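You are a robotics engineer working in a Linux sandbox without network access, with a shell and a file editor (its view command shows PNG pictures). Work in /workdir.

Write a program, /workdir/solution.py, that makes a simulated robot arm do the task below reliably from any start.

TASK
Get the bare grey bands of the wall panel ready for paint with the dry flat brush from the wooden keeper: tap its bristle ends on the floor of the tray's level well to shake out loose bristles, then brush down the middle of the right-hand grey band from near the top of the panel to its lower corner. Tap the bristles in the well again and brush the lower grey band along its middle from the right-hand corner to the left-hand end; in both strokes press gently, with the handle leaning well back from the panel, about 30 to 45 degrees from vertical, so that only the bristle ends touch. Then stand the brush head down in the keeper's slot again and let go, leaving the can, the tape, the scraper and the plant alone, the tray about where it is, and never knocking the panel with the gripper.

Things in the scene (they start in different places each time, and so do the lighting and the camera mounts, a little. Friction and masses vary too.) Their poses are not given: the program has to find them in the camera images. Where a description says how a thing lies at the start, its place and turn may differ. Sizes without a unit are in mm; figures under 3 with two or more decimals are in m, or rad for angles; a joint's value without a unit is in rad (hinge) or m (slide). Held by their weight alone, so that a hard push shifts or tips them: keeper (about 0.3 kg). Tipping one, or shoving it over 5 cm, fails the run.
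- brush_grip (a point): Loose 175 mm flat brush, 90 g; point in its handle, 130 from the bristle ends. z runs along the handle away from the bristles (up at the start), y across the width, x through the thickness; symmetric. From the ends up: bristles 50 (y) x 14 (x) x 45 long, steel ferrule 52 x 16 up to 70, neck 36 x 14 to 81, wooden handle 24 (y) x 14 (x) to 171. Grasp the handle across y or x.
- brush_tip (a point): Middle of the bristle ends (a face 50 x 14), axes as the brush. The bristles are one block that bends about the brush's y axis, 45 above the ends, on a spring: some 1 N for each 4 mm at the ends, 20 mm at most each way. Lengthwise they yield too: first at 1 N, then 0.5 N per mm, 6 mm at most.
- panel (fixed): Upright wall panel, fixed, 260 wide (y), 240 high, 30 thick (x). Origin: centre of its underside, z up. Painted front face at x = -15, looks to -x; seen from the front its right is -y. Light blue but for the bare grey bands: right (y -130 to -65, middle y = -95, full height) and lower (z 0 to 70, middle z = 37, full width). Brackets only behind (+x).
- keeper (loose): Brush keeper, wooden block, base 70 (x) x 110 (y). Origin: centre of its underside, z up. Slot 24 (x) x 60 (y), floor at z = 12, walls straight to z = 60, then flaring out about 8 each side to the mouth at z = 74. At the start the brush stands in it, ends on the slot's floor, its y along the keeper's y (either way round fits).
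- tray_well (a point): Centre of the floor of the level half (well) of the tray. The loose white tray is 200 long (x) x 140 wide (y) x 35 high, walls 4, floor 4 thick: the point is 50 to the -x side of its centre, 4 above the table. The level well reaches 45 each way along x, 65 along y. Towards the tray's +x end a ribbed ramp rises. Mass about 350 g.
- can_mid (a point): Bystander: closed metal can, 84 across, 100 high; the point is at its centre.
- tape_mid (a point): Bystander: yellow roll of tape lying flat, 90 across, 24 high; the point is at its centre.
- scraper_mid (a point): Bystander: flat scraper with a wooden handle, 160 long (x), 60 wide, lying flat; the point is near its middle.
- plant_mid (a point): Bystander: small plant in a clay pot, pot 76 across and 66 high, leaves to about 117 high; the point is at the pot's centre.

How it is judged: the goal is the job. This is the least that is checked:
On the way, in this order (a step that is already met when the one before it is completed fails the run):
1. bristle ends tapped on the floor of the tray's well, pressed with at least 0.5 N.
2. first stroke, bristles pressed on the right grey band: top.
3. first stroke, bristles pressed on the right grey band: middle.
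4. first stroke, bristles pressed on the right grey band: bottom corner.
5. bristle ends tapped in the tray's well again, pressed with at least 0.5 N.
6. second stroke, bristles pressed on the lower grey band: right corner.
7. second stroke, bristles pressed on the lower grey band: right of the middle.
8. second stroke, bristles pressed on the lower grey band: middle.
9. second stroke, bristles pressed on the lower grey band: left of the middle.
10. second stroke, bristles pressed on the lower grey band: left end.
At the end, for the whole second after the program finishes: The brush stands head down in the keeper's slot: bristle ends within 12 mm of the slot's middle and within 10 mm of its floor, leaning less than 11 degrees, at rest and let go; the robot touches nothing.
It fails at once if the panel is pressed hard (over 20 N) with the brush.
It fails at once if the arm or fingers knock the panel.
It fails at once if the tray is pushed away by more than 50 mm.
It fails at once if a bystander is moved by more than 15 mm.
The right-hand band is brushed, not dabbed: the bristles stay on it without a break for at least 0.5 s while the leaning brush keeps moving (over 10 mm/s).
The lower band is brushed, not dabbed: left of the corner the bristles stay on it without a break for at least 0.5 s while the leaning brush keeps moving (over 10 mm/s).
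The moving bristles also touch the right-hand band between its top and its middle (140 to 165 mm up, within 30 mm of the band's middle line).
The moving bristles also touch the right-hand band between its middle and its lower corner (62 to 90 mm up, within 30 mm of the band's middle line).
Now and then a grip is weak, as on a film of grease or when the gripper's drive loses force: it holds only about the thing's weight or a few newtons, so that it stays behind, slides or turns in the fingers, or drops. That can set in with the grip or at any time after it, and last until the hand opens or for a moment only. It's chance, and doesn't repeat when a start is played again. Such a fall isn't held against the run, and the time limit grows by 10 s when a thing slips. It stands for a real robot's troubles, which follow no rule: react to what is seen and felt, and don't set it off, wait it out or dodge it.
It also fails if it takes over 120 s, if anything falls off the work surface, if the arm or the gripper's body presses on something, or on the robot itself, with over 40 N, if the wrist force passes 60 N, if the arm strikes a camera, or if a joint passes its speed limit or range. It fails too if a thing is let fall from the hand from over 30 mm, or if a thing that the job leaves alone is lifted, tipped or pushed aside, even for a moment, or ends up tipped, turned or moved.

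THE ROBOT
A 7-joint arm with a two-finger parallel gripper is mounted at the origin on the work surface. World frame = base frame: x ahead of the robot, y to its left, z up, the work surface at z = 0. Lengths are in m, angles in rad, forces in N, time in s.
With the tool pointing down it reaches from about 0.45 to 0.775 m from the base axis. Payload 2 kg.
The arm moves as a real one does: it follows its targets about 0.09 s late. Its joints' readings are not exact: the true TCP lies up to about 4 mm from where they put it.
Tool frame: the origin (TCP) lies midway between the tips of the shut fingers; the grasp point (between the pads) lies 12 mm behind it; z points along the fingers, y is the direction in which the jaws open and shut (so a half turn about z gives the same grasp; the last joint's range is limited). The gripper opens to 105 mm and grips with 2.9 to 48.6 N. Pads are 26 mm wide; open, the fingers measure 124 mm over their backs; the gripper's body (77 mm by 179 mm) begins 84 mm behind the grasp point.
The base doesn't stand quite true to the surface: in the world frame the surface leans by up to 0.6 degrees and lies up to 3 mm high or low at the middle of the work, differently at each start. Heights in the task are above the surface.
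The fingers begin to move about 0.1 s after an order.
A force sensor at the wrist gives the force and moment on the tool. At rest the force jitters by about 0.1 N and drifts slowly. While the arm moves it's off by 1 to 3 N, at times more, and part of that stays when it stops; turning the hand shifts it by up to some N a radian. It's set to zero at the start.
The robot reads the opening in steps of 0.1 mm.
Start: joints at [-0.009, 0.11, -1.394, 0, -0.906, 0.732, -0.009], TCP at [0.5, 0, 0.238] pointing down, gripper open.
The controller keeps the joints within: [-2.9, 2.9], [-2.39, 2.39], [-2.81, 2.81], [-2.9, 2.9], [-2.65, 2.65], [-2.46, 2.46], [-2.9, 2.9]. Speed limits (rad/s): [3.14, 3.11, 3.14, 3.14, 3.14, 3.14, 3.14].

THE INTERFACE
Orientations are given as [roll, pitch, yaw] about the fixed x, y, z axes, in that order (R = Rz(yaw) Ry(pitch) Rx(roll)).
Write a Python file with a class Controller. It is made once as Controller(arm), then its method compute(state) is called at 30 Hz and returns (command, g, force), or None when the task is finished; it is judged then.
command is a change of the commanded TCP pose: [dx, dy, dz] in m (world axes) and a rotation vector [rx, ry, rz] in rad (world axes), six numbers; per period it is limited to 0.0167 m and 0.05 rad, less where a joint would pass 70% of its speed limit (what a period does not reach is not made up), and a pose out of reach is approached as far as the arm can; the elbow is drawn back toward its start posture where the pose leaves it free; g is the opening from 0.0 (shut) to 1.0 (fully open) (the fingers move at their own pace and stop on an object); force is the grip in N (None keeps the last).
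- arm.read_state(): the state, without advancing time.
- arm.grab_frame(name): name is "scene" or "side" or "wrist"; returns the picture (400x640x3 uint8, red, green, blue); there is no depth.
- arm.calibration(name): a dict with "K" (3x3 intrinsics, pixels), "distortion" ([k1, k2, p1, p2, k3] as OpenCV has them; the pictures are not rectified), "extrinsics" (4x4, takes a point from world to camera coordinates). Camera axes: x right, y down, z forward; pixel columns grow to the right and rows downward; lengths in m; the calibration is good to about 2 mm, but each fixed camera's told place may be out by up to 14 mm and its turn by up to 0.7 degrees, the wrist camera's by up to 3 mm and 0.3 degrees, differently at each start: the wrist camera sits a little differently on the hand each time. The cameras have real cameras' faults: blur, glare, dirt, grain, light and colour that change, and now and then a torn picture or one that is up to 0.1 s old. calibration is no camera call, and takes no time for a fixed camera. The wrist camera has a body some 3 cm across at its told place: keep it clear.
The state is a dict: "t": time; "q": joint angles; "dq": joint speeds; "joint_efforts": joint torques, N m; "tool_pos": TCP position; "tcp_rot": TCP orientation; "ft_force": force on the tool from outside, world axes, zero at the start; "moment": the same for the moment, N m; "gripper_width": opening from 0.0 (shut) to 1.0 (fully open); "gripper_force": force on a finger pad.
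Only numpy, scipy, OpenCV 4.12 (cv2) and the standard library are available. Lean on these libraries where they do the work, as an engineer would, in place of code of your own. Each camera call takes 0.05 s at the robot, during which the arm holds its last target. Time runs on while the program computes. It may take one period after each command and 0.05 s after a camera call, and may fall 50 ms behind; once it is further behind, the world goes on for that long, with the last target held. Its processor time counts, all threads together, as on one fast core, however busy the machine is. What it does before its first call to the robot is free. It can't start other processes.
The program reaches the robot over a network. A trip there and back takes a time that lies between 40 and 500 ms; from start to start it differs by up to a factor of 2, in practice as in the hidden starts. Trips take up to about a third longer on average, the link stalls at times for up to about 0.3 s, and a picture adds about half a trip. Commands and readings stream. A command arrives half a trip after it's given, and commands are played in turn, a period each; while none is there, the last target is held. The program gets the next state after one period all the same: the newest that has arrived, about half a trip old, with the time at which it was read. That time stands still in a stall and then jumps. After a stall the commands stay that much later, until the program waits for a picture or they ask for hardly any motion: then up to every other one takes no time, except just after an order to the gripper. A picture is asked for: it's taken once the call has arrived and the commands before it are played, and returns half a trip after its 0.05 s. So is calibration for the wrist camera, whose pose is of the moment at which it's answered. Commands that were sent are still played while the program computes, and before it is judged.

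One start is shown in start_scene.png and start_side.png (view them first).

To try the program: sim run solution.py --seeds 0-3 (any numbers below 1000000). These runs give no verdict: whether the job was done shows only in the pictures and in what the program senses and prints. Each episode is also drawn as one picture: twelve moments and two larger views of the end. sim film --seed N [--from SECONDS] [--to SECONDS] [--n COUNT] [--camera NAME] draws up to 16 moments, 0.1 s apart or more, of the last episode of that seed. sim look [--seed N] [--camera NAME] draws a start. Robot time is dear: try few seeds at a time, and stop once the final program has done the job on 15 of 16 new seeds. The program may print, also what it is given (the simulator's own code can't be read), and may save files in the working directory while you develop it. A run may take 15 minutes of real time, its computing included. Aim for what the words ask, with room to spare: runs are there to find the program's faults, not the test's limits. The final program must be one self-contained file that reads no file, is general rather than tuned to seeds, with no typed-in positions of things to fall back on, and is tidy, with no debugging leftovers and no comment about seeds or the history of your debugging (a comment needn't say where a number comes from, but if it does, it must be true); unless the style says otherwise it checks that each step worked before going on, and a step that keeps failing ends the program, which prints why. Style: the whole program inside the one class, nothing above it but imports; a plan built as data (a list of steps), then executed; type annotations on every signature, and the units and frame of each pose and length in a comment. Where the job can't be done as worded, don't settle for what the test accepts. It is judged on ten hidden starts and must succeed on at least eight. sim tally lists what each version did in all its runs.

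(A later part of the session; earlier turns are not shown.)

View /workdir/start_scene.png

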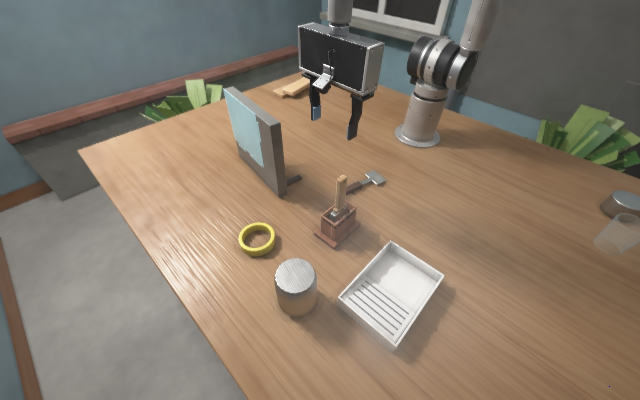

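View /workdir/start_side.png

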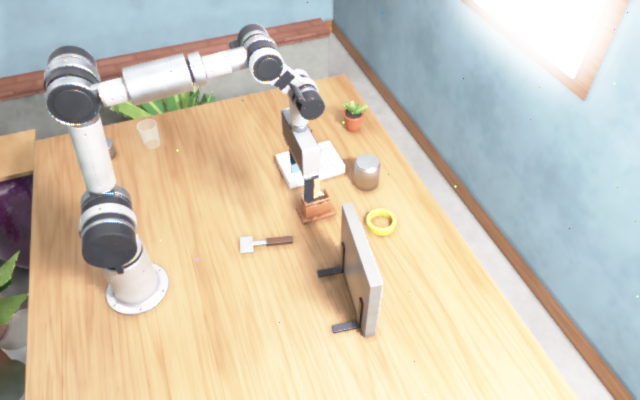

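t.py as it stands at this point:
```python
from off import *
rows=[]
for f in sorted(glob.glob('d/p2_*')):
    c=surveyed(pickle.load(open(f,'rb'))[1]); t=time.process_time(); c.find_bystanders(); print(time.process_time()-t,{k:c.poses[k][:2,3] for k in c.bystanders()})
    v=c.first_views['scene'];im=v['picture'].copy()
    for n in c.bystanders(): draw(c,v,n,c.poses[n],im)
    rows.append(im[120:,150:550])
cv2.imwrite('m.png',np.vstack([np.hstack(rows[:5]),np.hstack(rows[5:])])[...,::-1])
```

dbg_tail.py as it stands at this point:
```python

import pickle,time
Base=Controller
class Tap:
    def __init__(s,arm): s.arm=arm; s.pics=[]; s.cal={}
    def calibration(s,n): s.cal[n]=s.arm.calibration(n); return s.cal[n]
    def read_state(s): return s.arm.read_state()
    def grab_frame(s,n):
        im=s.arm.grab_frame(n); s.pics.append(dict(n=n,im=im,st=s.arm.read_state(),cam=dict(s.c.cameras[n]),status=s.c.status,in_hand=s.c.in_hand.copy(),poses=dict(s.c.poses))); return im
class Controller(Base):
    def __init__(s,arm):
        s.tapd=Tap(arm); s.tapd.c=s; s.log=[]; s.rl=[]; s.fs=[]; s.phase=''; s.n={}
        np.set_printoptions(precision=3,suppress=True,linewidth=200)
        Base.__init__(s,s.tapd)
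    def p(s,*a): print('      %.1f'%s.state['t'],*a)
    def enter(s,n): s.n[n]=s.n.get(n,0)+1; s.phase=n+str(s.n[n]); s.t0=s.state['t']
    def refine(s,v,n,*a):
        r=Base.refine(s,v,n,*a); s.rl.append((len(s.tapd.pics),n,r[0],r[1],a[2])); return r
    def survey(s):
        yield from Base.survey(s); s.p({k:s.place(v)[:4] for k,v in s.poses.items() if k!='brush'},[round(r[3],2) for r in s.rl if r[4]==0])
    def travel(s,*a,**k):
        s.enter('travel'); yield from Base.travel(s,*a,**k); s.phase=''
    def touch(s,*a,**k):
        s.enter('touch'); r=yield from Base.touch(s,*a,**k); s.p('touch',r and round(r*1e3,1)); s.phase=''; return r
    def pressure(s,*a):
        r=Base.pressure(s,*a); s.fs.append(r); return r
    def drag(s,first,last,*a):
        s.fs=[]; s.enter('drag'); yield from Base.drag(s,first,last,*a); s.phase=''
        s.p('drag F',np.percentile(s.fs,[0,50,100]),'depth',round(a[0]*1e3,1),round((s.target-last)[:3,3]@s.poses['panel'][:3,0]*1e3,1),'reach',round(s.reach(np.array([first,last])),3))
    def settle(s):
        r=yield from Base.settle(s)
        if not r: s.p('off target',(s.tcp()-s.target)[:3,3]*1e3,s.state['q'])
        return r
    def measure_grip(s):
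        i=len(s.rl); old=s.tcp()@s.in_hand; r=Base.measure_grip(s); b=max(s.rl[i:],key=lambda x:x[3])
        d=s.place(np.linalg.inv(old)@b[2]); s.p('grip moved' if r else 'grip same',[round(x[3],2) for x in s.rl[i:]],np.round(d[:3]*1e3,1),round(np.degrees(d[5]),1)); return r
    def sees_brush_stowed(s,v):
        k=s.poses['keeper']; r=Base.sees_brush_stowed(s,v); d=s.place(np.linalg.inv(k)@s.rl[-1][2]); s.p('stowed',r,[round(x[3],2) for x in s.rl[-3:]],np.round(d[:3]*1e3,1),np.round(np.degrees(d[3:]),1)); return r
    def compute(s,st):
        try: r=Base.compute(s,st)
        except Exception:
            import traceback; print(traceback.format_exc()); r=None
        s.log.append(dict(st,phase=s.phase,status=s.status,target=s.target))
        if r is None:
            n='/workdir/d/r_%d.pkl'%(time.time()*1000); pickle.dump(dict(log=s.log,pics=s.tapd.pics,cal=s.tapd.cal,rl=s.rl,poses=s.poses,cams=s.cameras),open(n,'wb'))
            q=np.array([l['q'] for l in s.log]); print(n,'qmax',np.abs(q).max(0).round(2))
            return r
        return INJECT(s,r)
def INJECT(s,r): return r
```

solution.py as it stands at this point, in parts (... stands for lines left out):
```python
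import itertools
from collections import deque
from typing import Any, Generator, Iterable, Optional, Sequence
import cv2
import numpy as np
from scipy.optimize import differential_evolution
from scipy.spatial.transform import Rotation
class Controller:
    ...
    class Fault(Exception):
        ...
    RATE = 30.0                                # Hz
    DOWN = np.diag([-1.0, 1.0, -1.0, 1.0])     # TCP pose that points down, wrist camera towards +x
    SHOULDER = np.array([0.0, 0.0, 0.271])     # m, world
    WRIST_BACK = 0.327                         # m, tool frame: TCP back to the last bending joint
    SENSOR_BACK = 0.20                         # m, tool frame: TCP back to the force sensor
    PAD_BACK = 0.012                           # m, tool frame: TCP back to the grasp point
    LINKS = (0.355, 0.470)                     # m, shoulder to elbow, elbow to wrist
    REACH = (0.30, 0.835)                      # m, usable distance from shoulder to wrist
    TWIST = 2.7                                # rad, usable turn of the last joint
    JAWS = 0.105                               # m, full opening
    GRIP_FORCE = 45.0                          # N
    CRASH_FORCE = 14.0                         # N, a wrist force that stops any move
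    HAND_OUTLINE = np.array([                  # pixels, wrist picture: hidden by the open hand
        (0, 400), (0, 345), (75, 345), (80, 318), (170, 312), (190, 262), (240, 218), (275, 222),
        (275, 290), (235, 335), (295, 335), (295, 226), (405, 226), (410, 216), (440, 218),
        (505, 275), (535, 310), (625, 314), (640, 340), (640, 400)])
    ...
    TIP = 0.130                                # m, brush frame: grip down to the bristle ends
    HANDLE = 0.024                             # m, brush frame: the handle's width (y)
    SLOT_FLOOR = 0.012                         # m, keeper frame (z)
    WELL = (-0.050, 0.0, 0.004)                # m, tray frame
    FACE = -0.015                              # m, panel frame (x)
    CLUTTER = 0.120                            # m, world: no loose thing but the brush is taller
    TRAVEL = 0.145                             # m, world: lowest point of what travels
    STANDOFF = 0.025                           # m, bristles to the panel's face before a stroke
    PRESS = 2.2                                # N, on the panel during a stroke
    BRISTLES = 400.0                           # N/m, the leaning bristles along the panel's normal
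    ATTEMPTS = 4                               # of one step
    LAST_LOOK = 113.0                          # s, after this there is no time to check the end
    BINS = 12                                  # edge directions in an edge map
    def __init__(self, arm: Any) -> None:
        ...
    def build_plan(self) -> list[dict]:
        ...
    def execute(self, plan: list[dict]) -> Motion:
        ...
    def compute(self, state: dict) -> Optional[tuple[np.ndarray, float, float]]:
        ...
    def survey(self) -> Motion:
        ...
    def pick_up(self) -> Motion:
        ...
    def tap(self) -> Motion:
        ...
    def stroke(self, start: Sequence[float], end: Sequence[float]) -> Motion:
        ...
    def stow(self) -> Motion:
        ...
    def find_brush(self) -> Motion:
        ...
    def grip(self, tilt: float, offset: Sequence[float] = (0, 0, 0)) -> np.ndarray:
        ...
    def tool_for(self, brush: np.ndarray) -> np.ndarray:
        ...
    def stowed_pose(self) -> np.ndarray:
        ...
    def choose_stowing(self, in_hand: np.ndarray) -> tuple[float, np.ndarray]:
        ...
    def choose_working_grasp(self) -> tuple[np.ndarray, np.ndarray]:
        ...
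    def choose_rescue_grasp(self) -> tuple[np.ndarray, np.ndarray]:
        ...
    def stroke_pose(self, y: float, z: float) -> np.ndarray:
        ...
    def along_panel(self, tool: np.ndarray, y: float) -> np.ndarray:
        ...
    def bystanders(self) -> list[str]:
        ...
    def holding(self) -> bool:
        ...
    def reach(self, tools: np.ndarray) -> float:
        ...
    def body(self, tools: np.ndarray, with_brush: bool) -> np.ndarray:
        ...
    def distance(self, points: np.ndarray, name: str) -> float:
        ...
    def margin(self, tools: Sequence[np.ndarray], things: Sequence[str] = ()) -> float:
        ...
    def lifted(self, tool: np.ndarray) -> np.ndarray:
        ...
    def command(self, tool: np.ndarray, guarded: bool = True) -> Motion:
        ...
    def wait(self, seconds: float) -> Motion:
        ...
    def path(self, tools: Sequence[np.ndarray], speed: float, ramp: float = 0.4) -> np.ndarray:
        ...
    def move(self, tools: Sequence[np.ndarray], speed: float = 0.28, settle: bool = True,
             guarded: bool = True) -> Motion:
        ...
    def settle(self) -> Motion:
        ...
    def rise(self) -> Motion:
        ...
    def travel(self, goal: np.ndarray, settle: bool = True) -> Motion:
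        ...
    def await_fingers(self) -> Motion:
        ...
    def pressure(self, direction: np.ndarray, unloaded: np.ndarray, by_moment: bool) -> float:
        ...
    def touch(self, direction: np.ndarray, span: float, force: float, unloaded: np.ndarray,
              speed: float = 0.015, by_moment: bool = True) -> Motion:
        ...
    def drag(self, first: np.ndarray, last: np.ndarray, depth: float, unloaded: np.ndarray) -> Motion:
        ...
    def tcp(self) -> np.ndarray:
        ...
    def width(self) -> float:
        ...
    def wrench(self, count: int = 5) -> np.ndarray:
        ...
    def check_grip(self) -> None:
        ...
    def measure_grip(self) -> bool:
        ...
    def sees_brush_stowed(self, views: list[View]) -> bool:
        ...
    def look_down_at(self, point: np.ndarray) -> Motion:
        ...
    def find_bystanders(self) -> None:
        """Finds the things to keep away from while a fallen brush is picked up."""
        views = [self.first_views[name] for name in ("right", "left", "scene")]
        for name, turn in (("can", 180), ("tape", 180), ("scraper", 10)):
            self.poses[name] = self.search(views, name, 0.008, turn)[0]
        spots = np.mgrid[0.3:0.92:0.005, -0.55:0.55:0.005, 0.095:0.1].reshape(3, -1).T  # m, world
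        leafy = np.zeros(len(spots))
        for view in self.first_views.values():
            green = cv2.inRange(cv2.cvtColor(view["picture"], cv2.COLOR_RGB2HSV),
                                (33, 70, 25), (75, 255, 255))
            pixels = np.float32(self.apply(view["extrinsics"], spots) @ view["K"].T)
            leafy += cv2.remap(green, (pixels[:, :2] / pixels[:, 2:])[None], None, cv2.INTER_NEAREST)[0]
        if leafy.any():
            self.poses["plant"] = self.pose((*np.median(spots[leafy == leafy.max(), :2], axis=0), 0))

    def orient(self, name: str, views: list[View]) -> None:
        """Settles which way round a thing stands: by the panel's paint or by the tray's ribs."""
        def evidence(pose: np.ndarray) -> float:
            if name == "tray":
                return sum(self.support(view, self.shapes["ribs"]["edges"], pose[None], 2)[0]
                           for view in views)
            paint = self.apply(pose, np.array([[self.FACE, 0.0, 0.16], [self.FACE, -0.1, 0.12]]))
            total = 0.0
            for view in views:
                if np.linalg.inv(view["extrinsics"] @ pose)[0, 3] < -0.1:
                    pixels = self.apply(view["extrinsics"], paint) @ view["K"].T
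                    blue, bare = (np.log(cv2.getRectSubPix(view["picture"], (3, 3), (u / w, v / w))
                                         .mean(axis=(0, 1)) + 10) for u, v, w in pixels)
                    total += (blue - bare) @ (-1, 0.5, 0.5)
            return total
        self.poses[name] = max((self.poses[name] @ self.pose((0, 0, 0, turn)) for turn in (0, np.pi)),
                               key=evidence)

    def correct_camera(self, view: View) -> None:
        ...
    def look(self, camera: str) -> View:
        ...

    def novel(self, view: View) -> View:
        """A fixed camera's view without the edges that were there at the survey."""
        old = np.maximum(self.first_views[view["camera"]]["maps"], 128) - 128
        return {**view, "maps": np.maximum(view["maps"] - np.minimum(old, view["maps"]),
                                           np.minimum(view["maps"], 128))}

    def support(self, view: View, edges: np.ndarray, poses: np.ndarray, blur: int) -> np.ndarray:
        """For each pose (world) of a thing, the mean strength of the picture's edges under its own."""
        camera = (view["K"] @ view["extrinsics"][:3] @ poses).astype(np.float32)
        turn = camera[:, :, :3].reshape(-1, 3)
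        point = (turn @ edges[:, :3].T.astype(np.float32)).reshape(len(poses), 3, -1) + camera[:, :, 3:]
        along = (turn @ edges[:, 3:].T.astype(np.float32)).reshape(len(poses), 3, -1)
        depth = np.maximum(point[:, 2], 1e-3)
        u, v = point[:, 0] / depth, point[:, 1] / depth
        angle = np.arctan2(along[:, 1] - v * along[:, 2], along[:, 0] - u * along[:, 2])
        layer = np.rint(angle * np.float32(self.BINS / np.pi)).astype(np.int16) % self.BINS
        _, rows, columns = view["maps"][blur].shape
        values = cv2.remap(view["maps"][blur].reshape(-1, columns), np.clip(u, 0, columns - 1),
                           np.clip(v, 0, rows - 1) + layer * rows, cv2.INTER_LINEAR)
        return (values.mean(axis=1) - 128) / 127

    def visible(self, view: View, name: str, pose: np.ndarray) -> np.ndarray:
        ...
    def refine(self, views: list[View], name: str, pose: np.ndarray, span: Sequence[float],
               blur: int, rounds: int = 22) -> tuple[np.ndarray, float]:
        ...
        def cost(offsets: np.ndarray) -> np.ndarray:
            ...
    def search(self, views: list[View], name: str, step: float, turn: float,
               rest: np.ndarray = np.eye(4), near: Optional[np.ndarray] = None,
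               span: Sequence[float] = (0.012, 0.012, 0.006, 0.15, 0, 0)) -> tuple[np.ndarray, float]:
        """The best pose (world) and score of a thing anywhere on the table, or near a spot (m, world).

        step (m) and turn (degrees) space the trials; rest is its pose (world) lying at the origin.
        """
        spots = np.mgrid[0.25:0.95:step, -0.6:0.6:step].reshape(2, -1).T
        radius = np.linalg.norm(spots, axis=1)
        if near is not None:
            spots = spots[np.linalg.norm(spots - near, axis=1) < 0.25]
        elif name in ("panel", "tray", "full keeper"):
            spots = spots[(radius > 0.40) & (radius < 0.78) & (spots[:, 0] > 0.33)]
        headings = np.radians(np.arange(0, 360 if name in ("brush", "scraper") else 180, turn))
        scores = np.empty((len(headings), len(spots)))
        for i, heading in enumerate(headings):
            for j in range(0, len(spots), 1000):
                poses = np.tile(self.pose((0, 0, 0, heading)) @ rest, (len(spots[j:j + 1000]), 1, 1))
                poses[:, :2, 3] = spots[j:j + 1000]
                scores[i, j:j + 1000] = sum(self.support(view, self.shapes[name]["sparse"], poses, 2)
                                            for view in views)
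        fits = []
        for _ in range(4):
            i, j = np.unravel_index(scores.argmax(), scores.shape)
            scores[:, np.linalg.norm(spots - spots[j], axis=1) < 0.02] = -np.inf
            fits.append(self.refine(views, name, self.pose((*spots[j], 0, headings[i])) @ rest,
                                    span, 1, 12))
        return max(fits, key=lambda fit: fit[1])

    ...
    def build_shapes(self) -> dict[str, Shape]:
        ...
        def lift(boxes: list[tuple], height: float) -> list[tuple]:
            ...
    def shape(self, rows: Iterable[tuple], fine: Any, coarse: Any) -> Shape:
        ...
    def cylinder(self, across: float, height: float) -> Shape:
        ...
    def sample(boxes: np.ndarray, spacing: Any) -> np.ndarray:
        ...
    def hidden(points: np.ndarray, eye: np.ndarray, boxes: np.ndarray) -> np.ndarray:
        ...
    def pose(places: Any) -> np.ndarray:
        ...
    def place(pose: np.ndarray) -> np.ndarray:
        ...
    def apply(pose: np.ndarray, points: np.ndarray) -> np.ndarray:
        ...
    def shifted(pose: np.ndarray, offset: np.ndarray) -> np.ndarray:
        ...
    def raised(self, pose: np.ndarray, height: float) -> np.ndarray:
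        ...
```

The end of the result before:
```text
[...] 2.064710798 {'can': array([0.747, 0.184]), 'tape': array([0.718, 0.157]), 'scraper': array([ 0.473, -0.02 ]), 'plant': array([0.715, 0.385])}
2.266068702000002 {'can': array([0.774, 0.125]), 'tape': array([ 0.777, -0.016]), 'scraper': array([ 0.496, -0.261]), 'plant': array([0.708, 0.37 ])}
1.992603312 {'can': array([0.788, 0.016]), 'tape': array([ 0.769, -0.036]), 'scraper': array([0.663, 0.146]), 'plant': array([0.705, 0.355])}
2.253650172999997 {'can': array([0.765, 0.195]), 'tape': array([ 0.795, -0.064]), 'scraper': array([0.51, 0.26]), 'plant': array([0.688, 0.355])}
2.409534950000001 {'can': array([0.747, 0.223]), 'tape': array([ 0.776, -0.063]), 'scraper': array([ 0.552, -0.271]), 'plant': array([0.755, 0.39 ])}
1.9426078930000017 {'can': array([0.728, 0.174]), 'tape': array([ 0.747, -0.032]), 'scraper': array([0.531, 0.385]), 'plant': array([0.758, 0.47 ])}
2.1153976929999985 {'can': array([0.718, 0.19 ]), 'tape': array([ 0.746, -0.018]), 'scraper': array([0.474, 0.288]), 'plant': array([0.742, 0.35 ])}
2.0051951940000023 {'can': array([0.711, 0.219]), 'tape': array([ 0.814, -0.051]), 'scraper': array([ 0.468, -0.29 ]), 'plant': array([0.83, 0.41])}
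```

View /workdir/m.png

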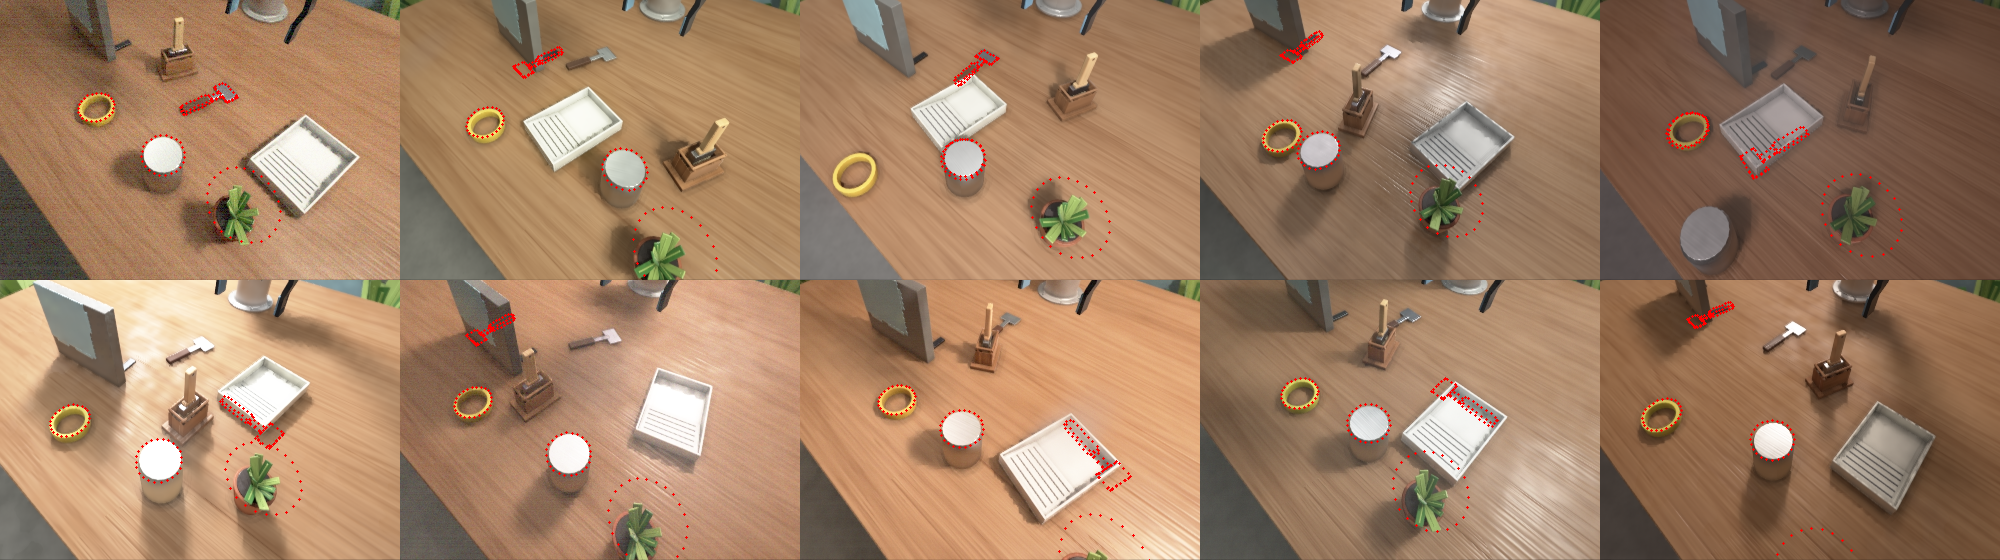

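```bash
cd /workdir; cat > ed.py <<'E'
s=open('/workdir/solution.py').read()
def rep(a,b):
    global s
    assert s.count(a)==1,(s.count(a),a)
    s=s.replace(a,b)
def between(a,b,new):
    global s
    i=s.index(a); j=s.index(b,i); s=s[:i]+new+s[j:]
def save(): open('/workdir/solution.py','w').write(s)
E
python3 - <<'E'
from ed import *
between('        views = [self.first_views[name] for name in ("right"','    def orient','''        for name, height, low, high in (("plant", 0.095, (33, 70, 25), (75, 255, 255)),  # m, HSV
                                        ("tape", 0.020, (22, 110, 50), (36, 255, 255))):
            votes = np.zeros((250, 220), np.float32)
            spots = np.mgrid[-0.3:0.95:250j, -0.55:0.55:220j, height:height:1j].reshape(3, -1).T
            for view in self.first_views.values():
                hue = cv2.inRange(cv2.cvtColor(view["picture"], cv2.COLOR_RGB2HSV), low, high)
                pixels = np.float32(self.project(view, spots)).reshape(250, 220, 2)
                votes += cv2.remap(hue, pixels, None, cv2.INTER_NEAREST)
            votes = cv2.GaussianBlur(votes ** 2, (0, 0), 8).ravel() * (spots[:, 0] > 0.3)
            self.poses[name] = self.pose((*spots[votes.argmax(), :2], 0))
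        views = [self.without(view, ("panel", "tray", "keeper", "plant"))
                 for view in self.first_views.values()]
        self.poses["tape"] = self.refine(views, "tape", self.poses["tape"],
                                         (0.03, 0.03, 0, 0, 0, 0), 1)[0]
        views = [self.without(view, ("tape",)) for view in views]
        self.poses["can"] = self.search(views, "can", 0.008, 180)[0]
        views = [self.without(view, ("can",)) for view in views]
        self.poses["scraper"] = self.search(views, "scraper", 0.010, 12)[0]

''')
rep('''    def support(self''','''    def without(self, view: View, names: Sequence[str]) -> View:
        """A view without the edges in and around the outlines of things already found."""
        covered = np.zeros(view["picture"].shape[:2], np.uint8)
        for name in names:
            corners = np.array([corner for box in self.shapes[name]["boxes"]
                                for corner in itertools.product(*box.T)])
            pixels = self.project(view, self.apply(self.poses[name], corners))
            cv2.fillConvexPoly(covered, cv2.convexHull(np.int32(pixels)), 1)
        return {**view, "maps": np.where(cv2.dilate(covered, np.ones((9, 9))), 128, view["maps"])}

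    def project(self, view: View, points: np.ndarray) -> np.ndarray:
        """The pixels of points (m, world)."""
        rays = self.apply(view["extrinsics"], points) @ view["K"].T
        return rays[:, :2] / np.maximum(rays[:, 2:], 0.01)

    def support(self''')
between('                    pixels = self.apply(view["extrinsics"], paint)','                    total +=','''                    blue, bare = (np.log(cv2.getRectSubPix(view["picture"], (3, 3), tuple(pixel))
                                         .mean(axis=(0, 1)) + 10) for pixel in self.project(view, paint))
''')
rep("np.zeros((250, 220), np.float32)","np.zeros((130, 220), np.float32)")
rep("np.mgrid[-0.3:0.95:250j,","np.mgrid[0.3:0.95:130j,")
rep(".reshape(250, 220, 2)",".reshape(*votes.shape, 2)")
rep(".ravel() * (spots[:, 0] > 0.3)","")
rep("spots = np.mgrid[0.25:0.95:step, -0.6:0.6:step]","spots = np.mgrid[0.3:0.93:step, -0.55:0.55:step]")
save()
E
OMP_NUM_THREADS=1 python3 t.py
```

View /workdir/m.png

```text
2.5149546670000005 {'can': array([0.736, 0.176]), 'tape': array([ 0.731, -0.065]), 'scraper': array([0.504, 0.119]), 'plant': array([0.718, 0.344])}
2.2324507980000003 {'can': array([0.686, 0.285]), 'tape': array([ 0.781, -0.063]), 'scraper': array([ 0.412, -0.022]), 'plant': array([0.769, 0.414])}
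1.8421386780000013 {'can': array([0.749, 0.184]), 'tape': array([0.92 , 0.005]), 'scraper': array([ 0.473, -0.02 ]), 'plant': array([0.718, 0.384])}
1.3716285820000031 {'can': array([0.774, 0.125]), 'tape': array([ 0.775, -0.016]), 'scraper': array([ 0.405, -0.007]), 'plant': array([0.708, 0.369])}
1.7973351750000006 {'can': array([0.884, 0.191]), 'tape': array([ 0.77 , -0.036]), 'scraper': array([ 0.425, -0.004]), 'plant': array([0.708, 0.354])}
2.884863511999999 {'can': array([0.765, 0.196]), 'tape': array([ 0.794, -0.064]), 'scraper': array([ 0.406, -0.   ]), 'plant': array([0.688, 0.359])}
1.5316309139999973 {'can': array([0.747, 0.223]), 'tape': array([ 0.778, -0.064]), 'scraper': array([0.396, 0.027]), 'plant': array([0.769, 0.394])}
1.6180725809999998 {'can': array([0.728, 0.174]), 'tape': array([ 0.749, -0.032]), 'scraper': array([ 0.522, -0.069]), 'plant': array([0.769, 0.465])}
1.796936843999994 {'can': array([0.718, 0.189]), 'tape': array([ 0.747, -0.018]), 'scraper': array([ 0.365, -0.029]), 'plant': array([0.748, 0.354])}
1.0148362150000025 {'can': array([0.711, 0.219]), 'tape': array([ 0.814, -0.05 ]), 'scraper': array([ 0.394, -0.027]), 'plant': array([0.834, 0.414])}
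```

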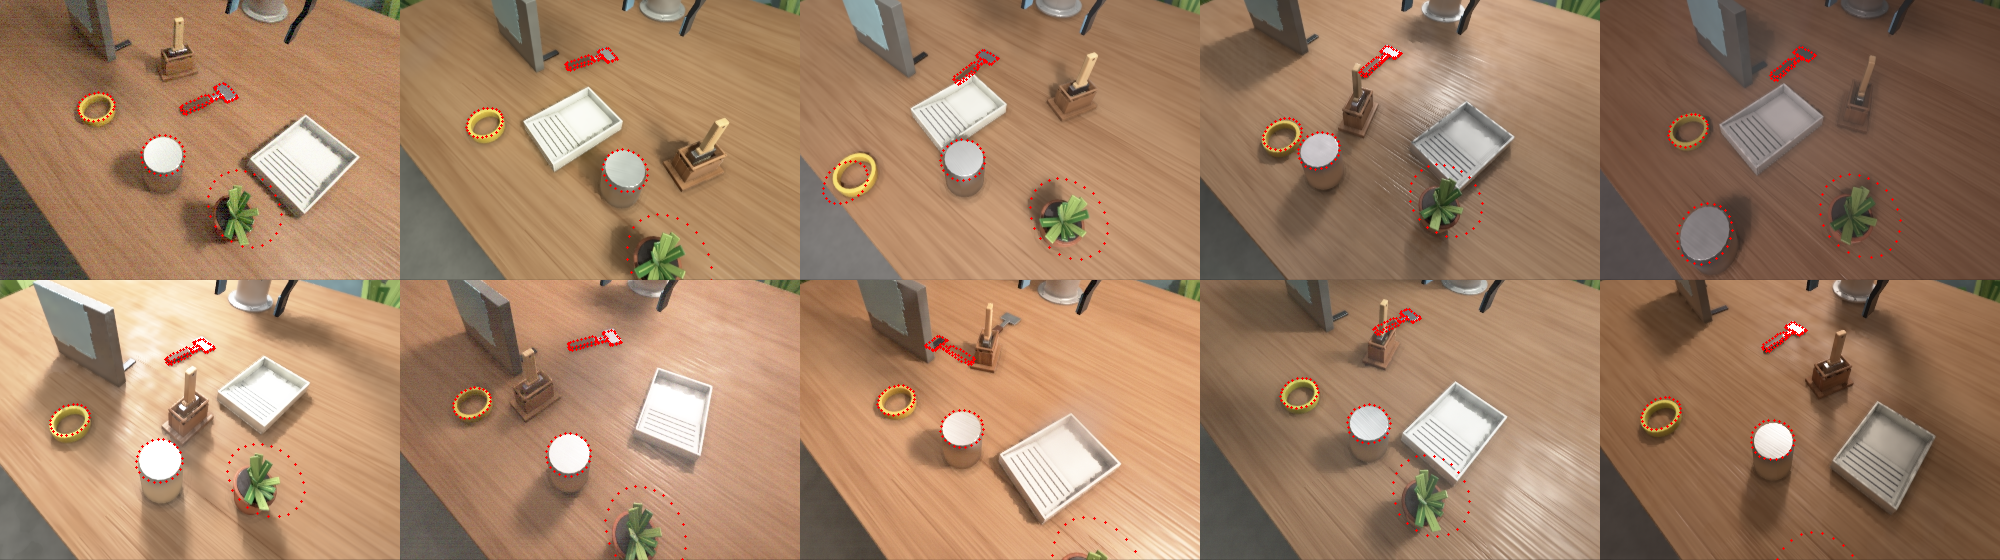

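```bash
cd /workdir; python3 - <<'E'
s=open('dbg_tail.py').read()
s=s.replace("def INJECT(s,r): return r",'''import os,glob
def claim():
    for f in sorted(glob.glob('/workdir/d/sc/*.todo')):
        try: os.rename(f,f+'.done'); return os.path.basename(f)[:-5].split('_')[1:]
        except OSError: pass
def INJECT(s,r):
    if not hasattr(s,'sc'): s.sc=claim(); s.inj=None; s.sc and print('SCENARIO',s.sc)
    if not s.sc: return r
    ph,delay,kind=s.sc
    if s.inj is None and s.phase==ph and s.state['t']-s.t0>float(delay): s.inj=0; s.p('INJECT',kind)
    if s.inj is None: return r
    s.inj+=1
    if s.opening>0 or (kind=='drop' and s.inj>12) or (kind=='blip' and s.inj>3): s.sc=None; return r
    if kind=='weak': return r[0],r[1],2.9
    return r[0],(.4 if kind=='drop' else .26),r[2]
''')
s=s.replace("    def compute(s,st):",'''    def find_brush(s):
        i=len(s.rl); s.p('find')
        try: yield from Base.find_brush(s)
        finally: s.p('found',s.status,s.poses['brush'][:3,3],'axis',s.poses['brush'][:3,2],'x',s.poses['brush'][:3,0],[round(x[3],2) for x in s.rl[i:] if x[1]=='brush'])
    def choose_rescue_grasp(s):
        r=Base.choose_rescue_grasp(s); s.p('rescue',s.place(r[0]@s.DOWN),s.place(np.linalg.inv(r[1])@s.DOWN)); return r
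    def compute(s,st):''')
open('dbg_tail.py','w').write(s)
E
cat > go.sh <<'E'
#!/bin/bash
# go.sh seeds scenario...
cd /workdir; rm -rf d/sc; mkdir -p d/sc d/old; mv d/r_*.pkl d/old/ 2>/dev/null; seeds=$1; shift; i=0
for x in "$@"; do touch d/sc/${i}_$x.todo; i=$((i+1)); done
cat solution.py dbg_tail.py > dbg.py; sim run dbg.py --seeds $seeds
E
chmod +x go.sh; ./go.sh 3-6 drag1_1.0_drop drag2_1.5_weak travel2_1.0_drop touch3_0.2_drop
```

```text
seed 3: ran (96.85 s, 5.14 s of it while the program computed)
  peaks (forces smoothed over 0.04 s; joint_speed as a share of its limit): {'wrist_N': 3.24, 'joint_speed': 0.7}
  printed:
    SCENARIO ['drag2', '1.5', 'weak']
          5.8 {'panel': array([ 0.611, -0.275, -0.003,  3.135]), 'tray': array([ 0.627,  0.057,  0.002, -0.188]), 'keeper': array([ 0.408,  0.266, -0.004,  1.125])} [0.38, 0.58, 0.37, 0.48, 0.43]
      5.8 s  done: survey the table
     14.0 s  done: take the brush
          17.2 grip same [0.36, 0.36, 0.36, 0.36, 0.36] [-5.2  0.9 -1.6] -4.2
          21.0 touch 17.9
     22.2 s  done: tap in the well
          26.4 touch 16.0
          30.7 drag F [1.818 2.384 2.944] depth 5.2 3.0 reach 0.033
     31.9 s  done: brush the right-hand band
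          35.3 grip same [0.36, 0.35, 0.36, 0.36, 0.34] [ 0.6  0.8 -1.6] 0.8
          39.1 touch 18.4
     40.4 s  done: tap in the well again
          45.1 touch 14.7
          47.0 INJECT weak
     48.8 s  brush the lower band: the bristles do not bear evenly on the panel (0.1 N)
          51.9 grip moved [0.21, 0.35, 0.35, 0.33, 0.35] [ 1.2 -0.5 -3.7] -8.0
          57.2 grip same [0.4, 0.4, 0.4, 0.4, 0.4] [0.3 0.1 2.2] -0.6
          61.3 touch None
          64.8 stowed True [0.37, 0.3, 0.43] [ 2.6  2.  10.3] [ 1.5 -0.2 -0.6]
          75.9 touch 13.9
          80.5 drag F [1.854 1.997 2.694] depth 3.1 4.3 reach 0.036
     82.4 s  done: brush the lower band
          86.6 grip same [0.35, 0.35, 0.32, 0.31, 0.35] [-0.3  0.7 -0.4] -0.2
          90.8 touch None
          94.5 stowed True [0.34, 0.27, 0.37] [ 6.7  2.7 11. ] [-4.7  0.3 -3. ]
     94.5 s  done: put the brush back
    /workdir/d/r_1799217858438.pkl qmax [0.52 1.05 2.25 0.82 0.95 1.36 1.53]
seed 4: ran (47.57 s, 6.96 s of it while the program computed)
  peaks (forces smoothed over 0.04 s; joint_speed as a share of its limit): {'wrist_N': 7.28, 'joint_speed': 0.47}
  printed:
    SCENARIO ['drag1', '1.0', 'drop']
          4.7 {'panel': array([ 0.525, -0.354,  0.001, -3.127]), 'tray': array([ 0.523,  0.331,  0.002, -0.218]), 'keeper': array([ 0.609,  0.086, -0.002,  1.892])} [0.34, 0.59, 0.4, 0.49, 0.32]
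      4.7 s  done: survey the table
     12.6 s  done: take the brush
          15.9 grip same [0.36, 0.36, 0.36, 0.34, 0.36] [-3.1  3.2  1.5] -1.5
          19.0 touch 16.1
     20.3 s  done: tap in the well
          25.5 touch 20.6
          26.9 INJECT drop
     28.2 s  brush the right-hand band: the bristles do not bear evenly on the panel (0.0 N)
     28.2 s  brush the right-hand band: the brush is no longer between the fingers
          28.2 find
          31.1 stowed False [0.26, 0.36, 0.17] [ 4.5 -1.6 15.9] [-6.6 -1.3  6.5]
          34.6 found fallen [ 0.742 -0.219  0.001] axis [ 0.994  0.06  -0.094] x [ 0.095 -0.017  0.995] [0.38, 0.27, 0.27, 0.18, 0.43, 0.55]
          34.6 rescue [ 0.719 -0.22   0.005  0.058  0.022  0.094] [-0.002  0.    -0.023 -0.     0.    -1.571]
          44.8 grip same [0.24, 0.26, 0.26, 0.25, 0.24] [-5.8  3.   0.3] -4.5
     44.8 s  brush the right-hand band: there is no clear way
          46.1 grip same [0.24, 0.26, 0.25, 0.26, 0.22] [-6.   3.1  0.8] -3.7
     46.1 s  brush the right-hand band: there is no clear way
    Giving up: 'brush the right-hand band' failed 4 times.
    /workdir/d/r_1799217809566.pkl qmax [1.01 1.15 1.98 0.84 0.95 2.06 1.95]
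seed 5: ran (40.97 s, 6.36 s of it while the program computed)
  peaks (forces smoothed over 0.04 s; joint_speed as a share of its limit): {'wrist_N': 2.6, 'joint_speed': 0.71}
  printed:
    SCENARIO ['travel2', '1.0', 'drop']
          5.5 {'panel': array([ 0.562, -0.323, -0.005,  3.005]), 'tray': array([ 0.503,  0.388, -0.005, -0.18 ]), 'keeper': array([ 0.472, -0.023, -0.006,  1.097])} [0.37, 0.41, 0.31, 0.29, 0.45]
      5.5 s  done: survey the table
          12.6 off target [0.491 7.306 2.908] [-0.62   0.059 -1.915  0.711 -0.842  0.499 -1.911]
     15.6 s  done: take the brush
          16.7 INJECT drop
     17.2 s  tap in the well: the brush is no longer between the fingers
          17.2 find
          20.9 off target [  1.473 -62.496  -2.734] [ 0.266 -0.098 -1.479  0.102 -1.033  0.722  0.168]
          23.0 stowed False [0.27, 0.35, 0.1] [-4.4 -4.9 12.7] [ 8.1  4.2 -9.1]
          26.9 found lost [0.382 0.208 0.031] axis [-0.954 -0.25  -0.165] x [-0.174  0.012  0.985] [0.16, 0.11, 0.12, 0.09, 0.14, 0.09]
     26.9 s  tap in the well: the fallen brush is not in sight
          26.9 find
          29.4 stowed False [0.25, 0.33, 0.11] [-4.4 -5.   8.2] [ 6.8  4.5 -2. ]
          33.0 found lost [0.373 0.205 0.005] axis [-0.919 -0.251 -0.305] x [-0.309 -0.026  0.951] [0.12, 0.15, 0.09, 0.13, 0.13, 0.07]
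     33.0 s  tap in the well: the fallen brush is not in sight
          33.0 find
          35.4 stowed False [0.26, 0.33, 0.11] [-4.8 -3.6  8.1] [ 7.6  4.4 -2.1]
          39.4 found lost [0.372 0.204 0.005] axis [-0.933 -0.259 -0.252] x [-0.226 -0.126  0.966] [0.15, 0.11, 0.09, 0.13, 0.13, 0.07]
     39.4 s  tap in the well: the fallen brush is not in sight
    Giving up: 'tap in the well' failed 4 times.
    /workdir/d/r_1799217793308.pkl qmax [0.88 0.49 2.03 0.72 1.04 0.93 1.98]
seed 6: ran (63.68 s, 6.99 s of it while the program computed)
  peaks (forces smoothed over 0.04 s; joint_speed as a share of its limit): {'wrist_N': 2.48, 'joint_speed': 0.56}
  printed:
    SCENARIO ['touch3', '0.2', 'drop']
          5.8 {'panel': array([ 0.619, -0.186,  0.003,  3.043]), 'tray': array([0.473, 0.329, 0.004, 0.26 ]), 'keeper': array([0.666, 0.043, 0.001, 1.403])} [0.35, 0.45, 0.3, 0.4, 0.34]
      5.8 s  done: survey the table
     15.4 s  done: take the brush
          19.9 grip same [0.39, 0.37, 0.39, 0.36, 0.37] [0.9 3.  1.5] -0.5
          24.1 touch 14.9
     25.3 s  done: tap in the well
          31.0 touch 16.7
          35.3 drag F [1.719 2.197 2.638] depth 5.9 5.7 reach 0.036
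     36.4 s  done: brush the right-hand band
          41.3 grip same [0.39, 0.37, 0.39, 0.37, 0.37] [4.1 2.2 2.6] 1.0
          43.2 INJECT drop
     44.2 s  tap in the well again: the brush is no longer between the fingers
          44.2 find
          47.2 stowed False [0.14, 0.17, 0.11] [-3.5 -4.8  8.2] [-6.1 -2.4 -9. ]
          50.7 found lost [0.357 0.306 0.032] axis [-0.962 -0.113  0.247] x [0.243 0.048 0.969] [0.14, 0.13, 0.19, 0.12, 0.17, 0.11]
     50.7 s  tap in the well again: the fallen brush is not in sight
          50.7 find
          52.9 stowed False [0.14, 0.17, 0.12] [-4.8 -3.2  8. ] [-5.3 -2.5 -8.8]
          56.1 found lost [0.36  0.306 0.031] axis [-0.957 -0.11  -0.267] x [-0.27   0.006  0.963] [0.11, 0.13, 0.16, 0.15, 0.17, 0.09]
     56.1 s  tap in the well again: the fallen brush is not in sight
          56.1 find
          58.2 stowed False [0.14, 0.18, 0.12] [-4.3 -5.1  8.1] [-6.3 -2.9 -9.1]
          62.1 found lost [0.358 0.307 0.029] axis [-0.958 -0.091 -0.272] x [-0.273  0.005  0.962] [0.11, 0.17, 0.15, 0.15, 0.18, 0.11]
     62.1 s  tap in the well again: the fallen brush is not in sight
    Giving up: 'tap in the well again' failed 4 times.
    /workdir/d/r_1799217824490.pkl qmax [1.13 0.91 2.   0.82 0.98 1.34 2.08]
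seed 3 drawn, picture: /workdir/pics/film_23_3.png
seed 4 drawn, picture: /workdir/pics/film_23_4.png
seed 5 drawn, picture: /workdir/pics/film_23_5.png
seed 6 drawn, picture: /workdir/pics/film_23_6.png
4 run
```

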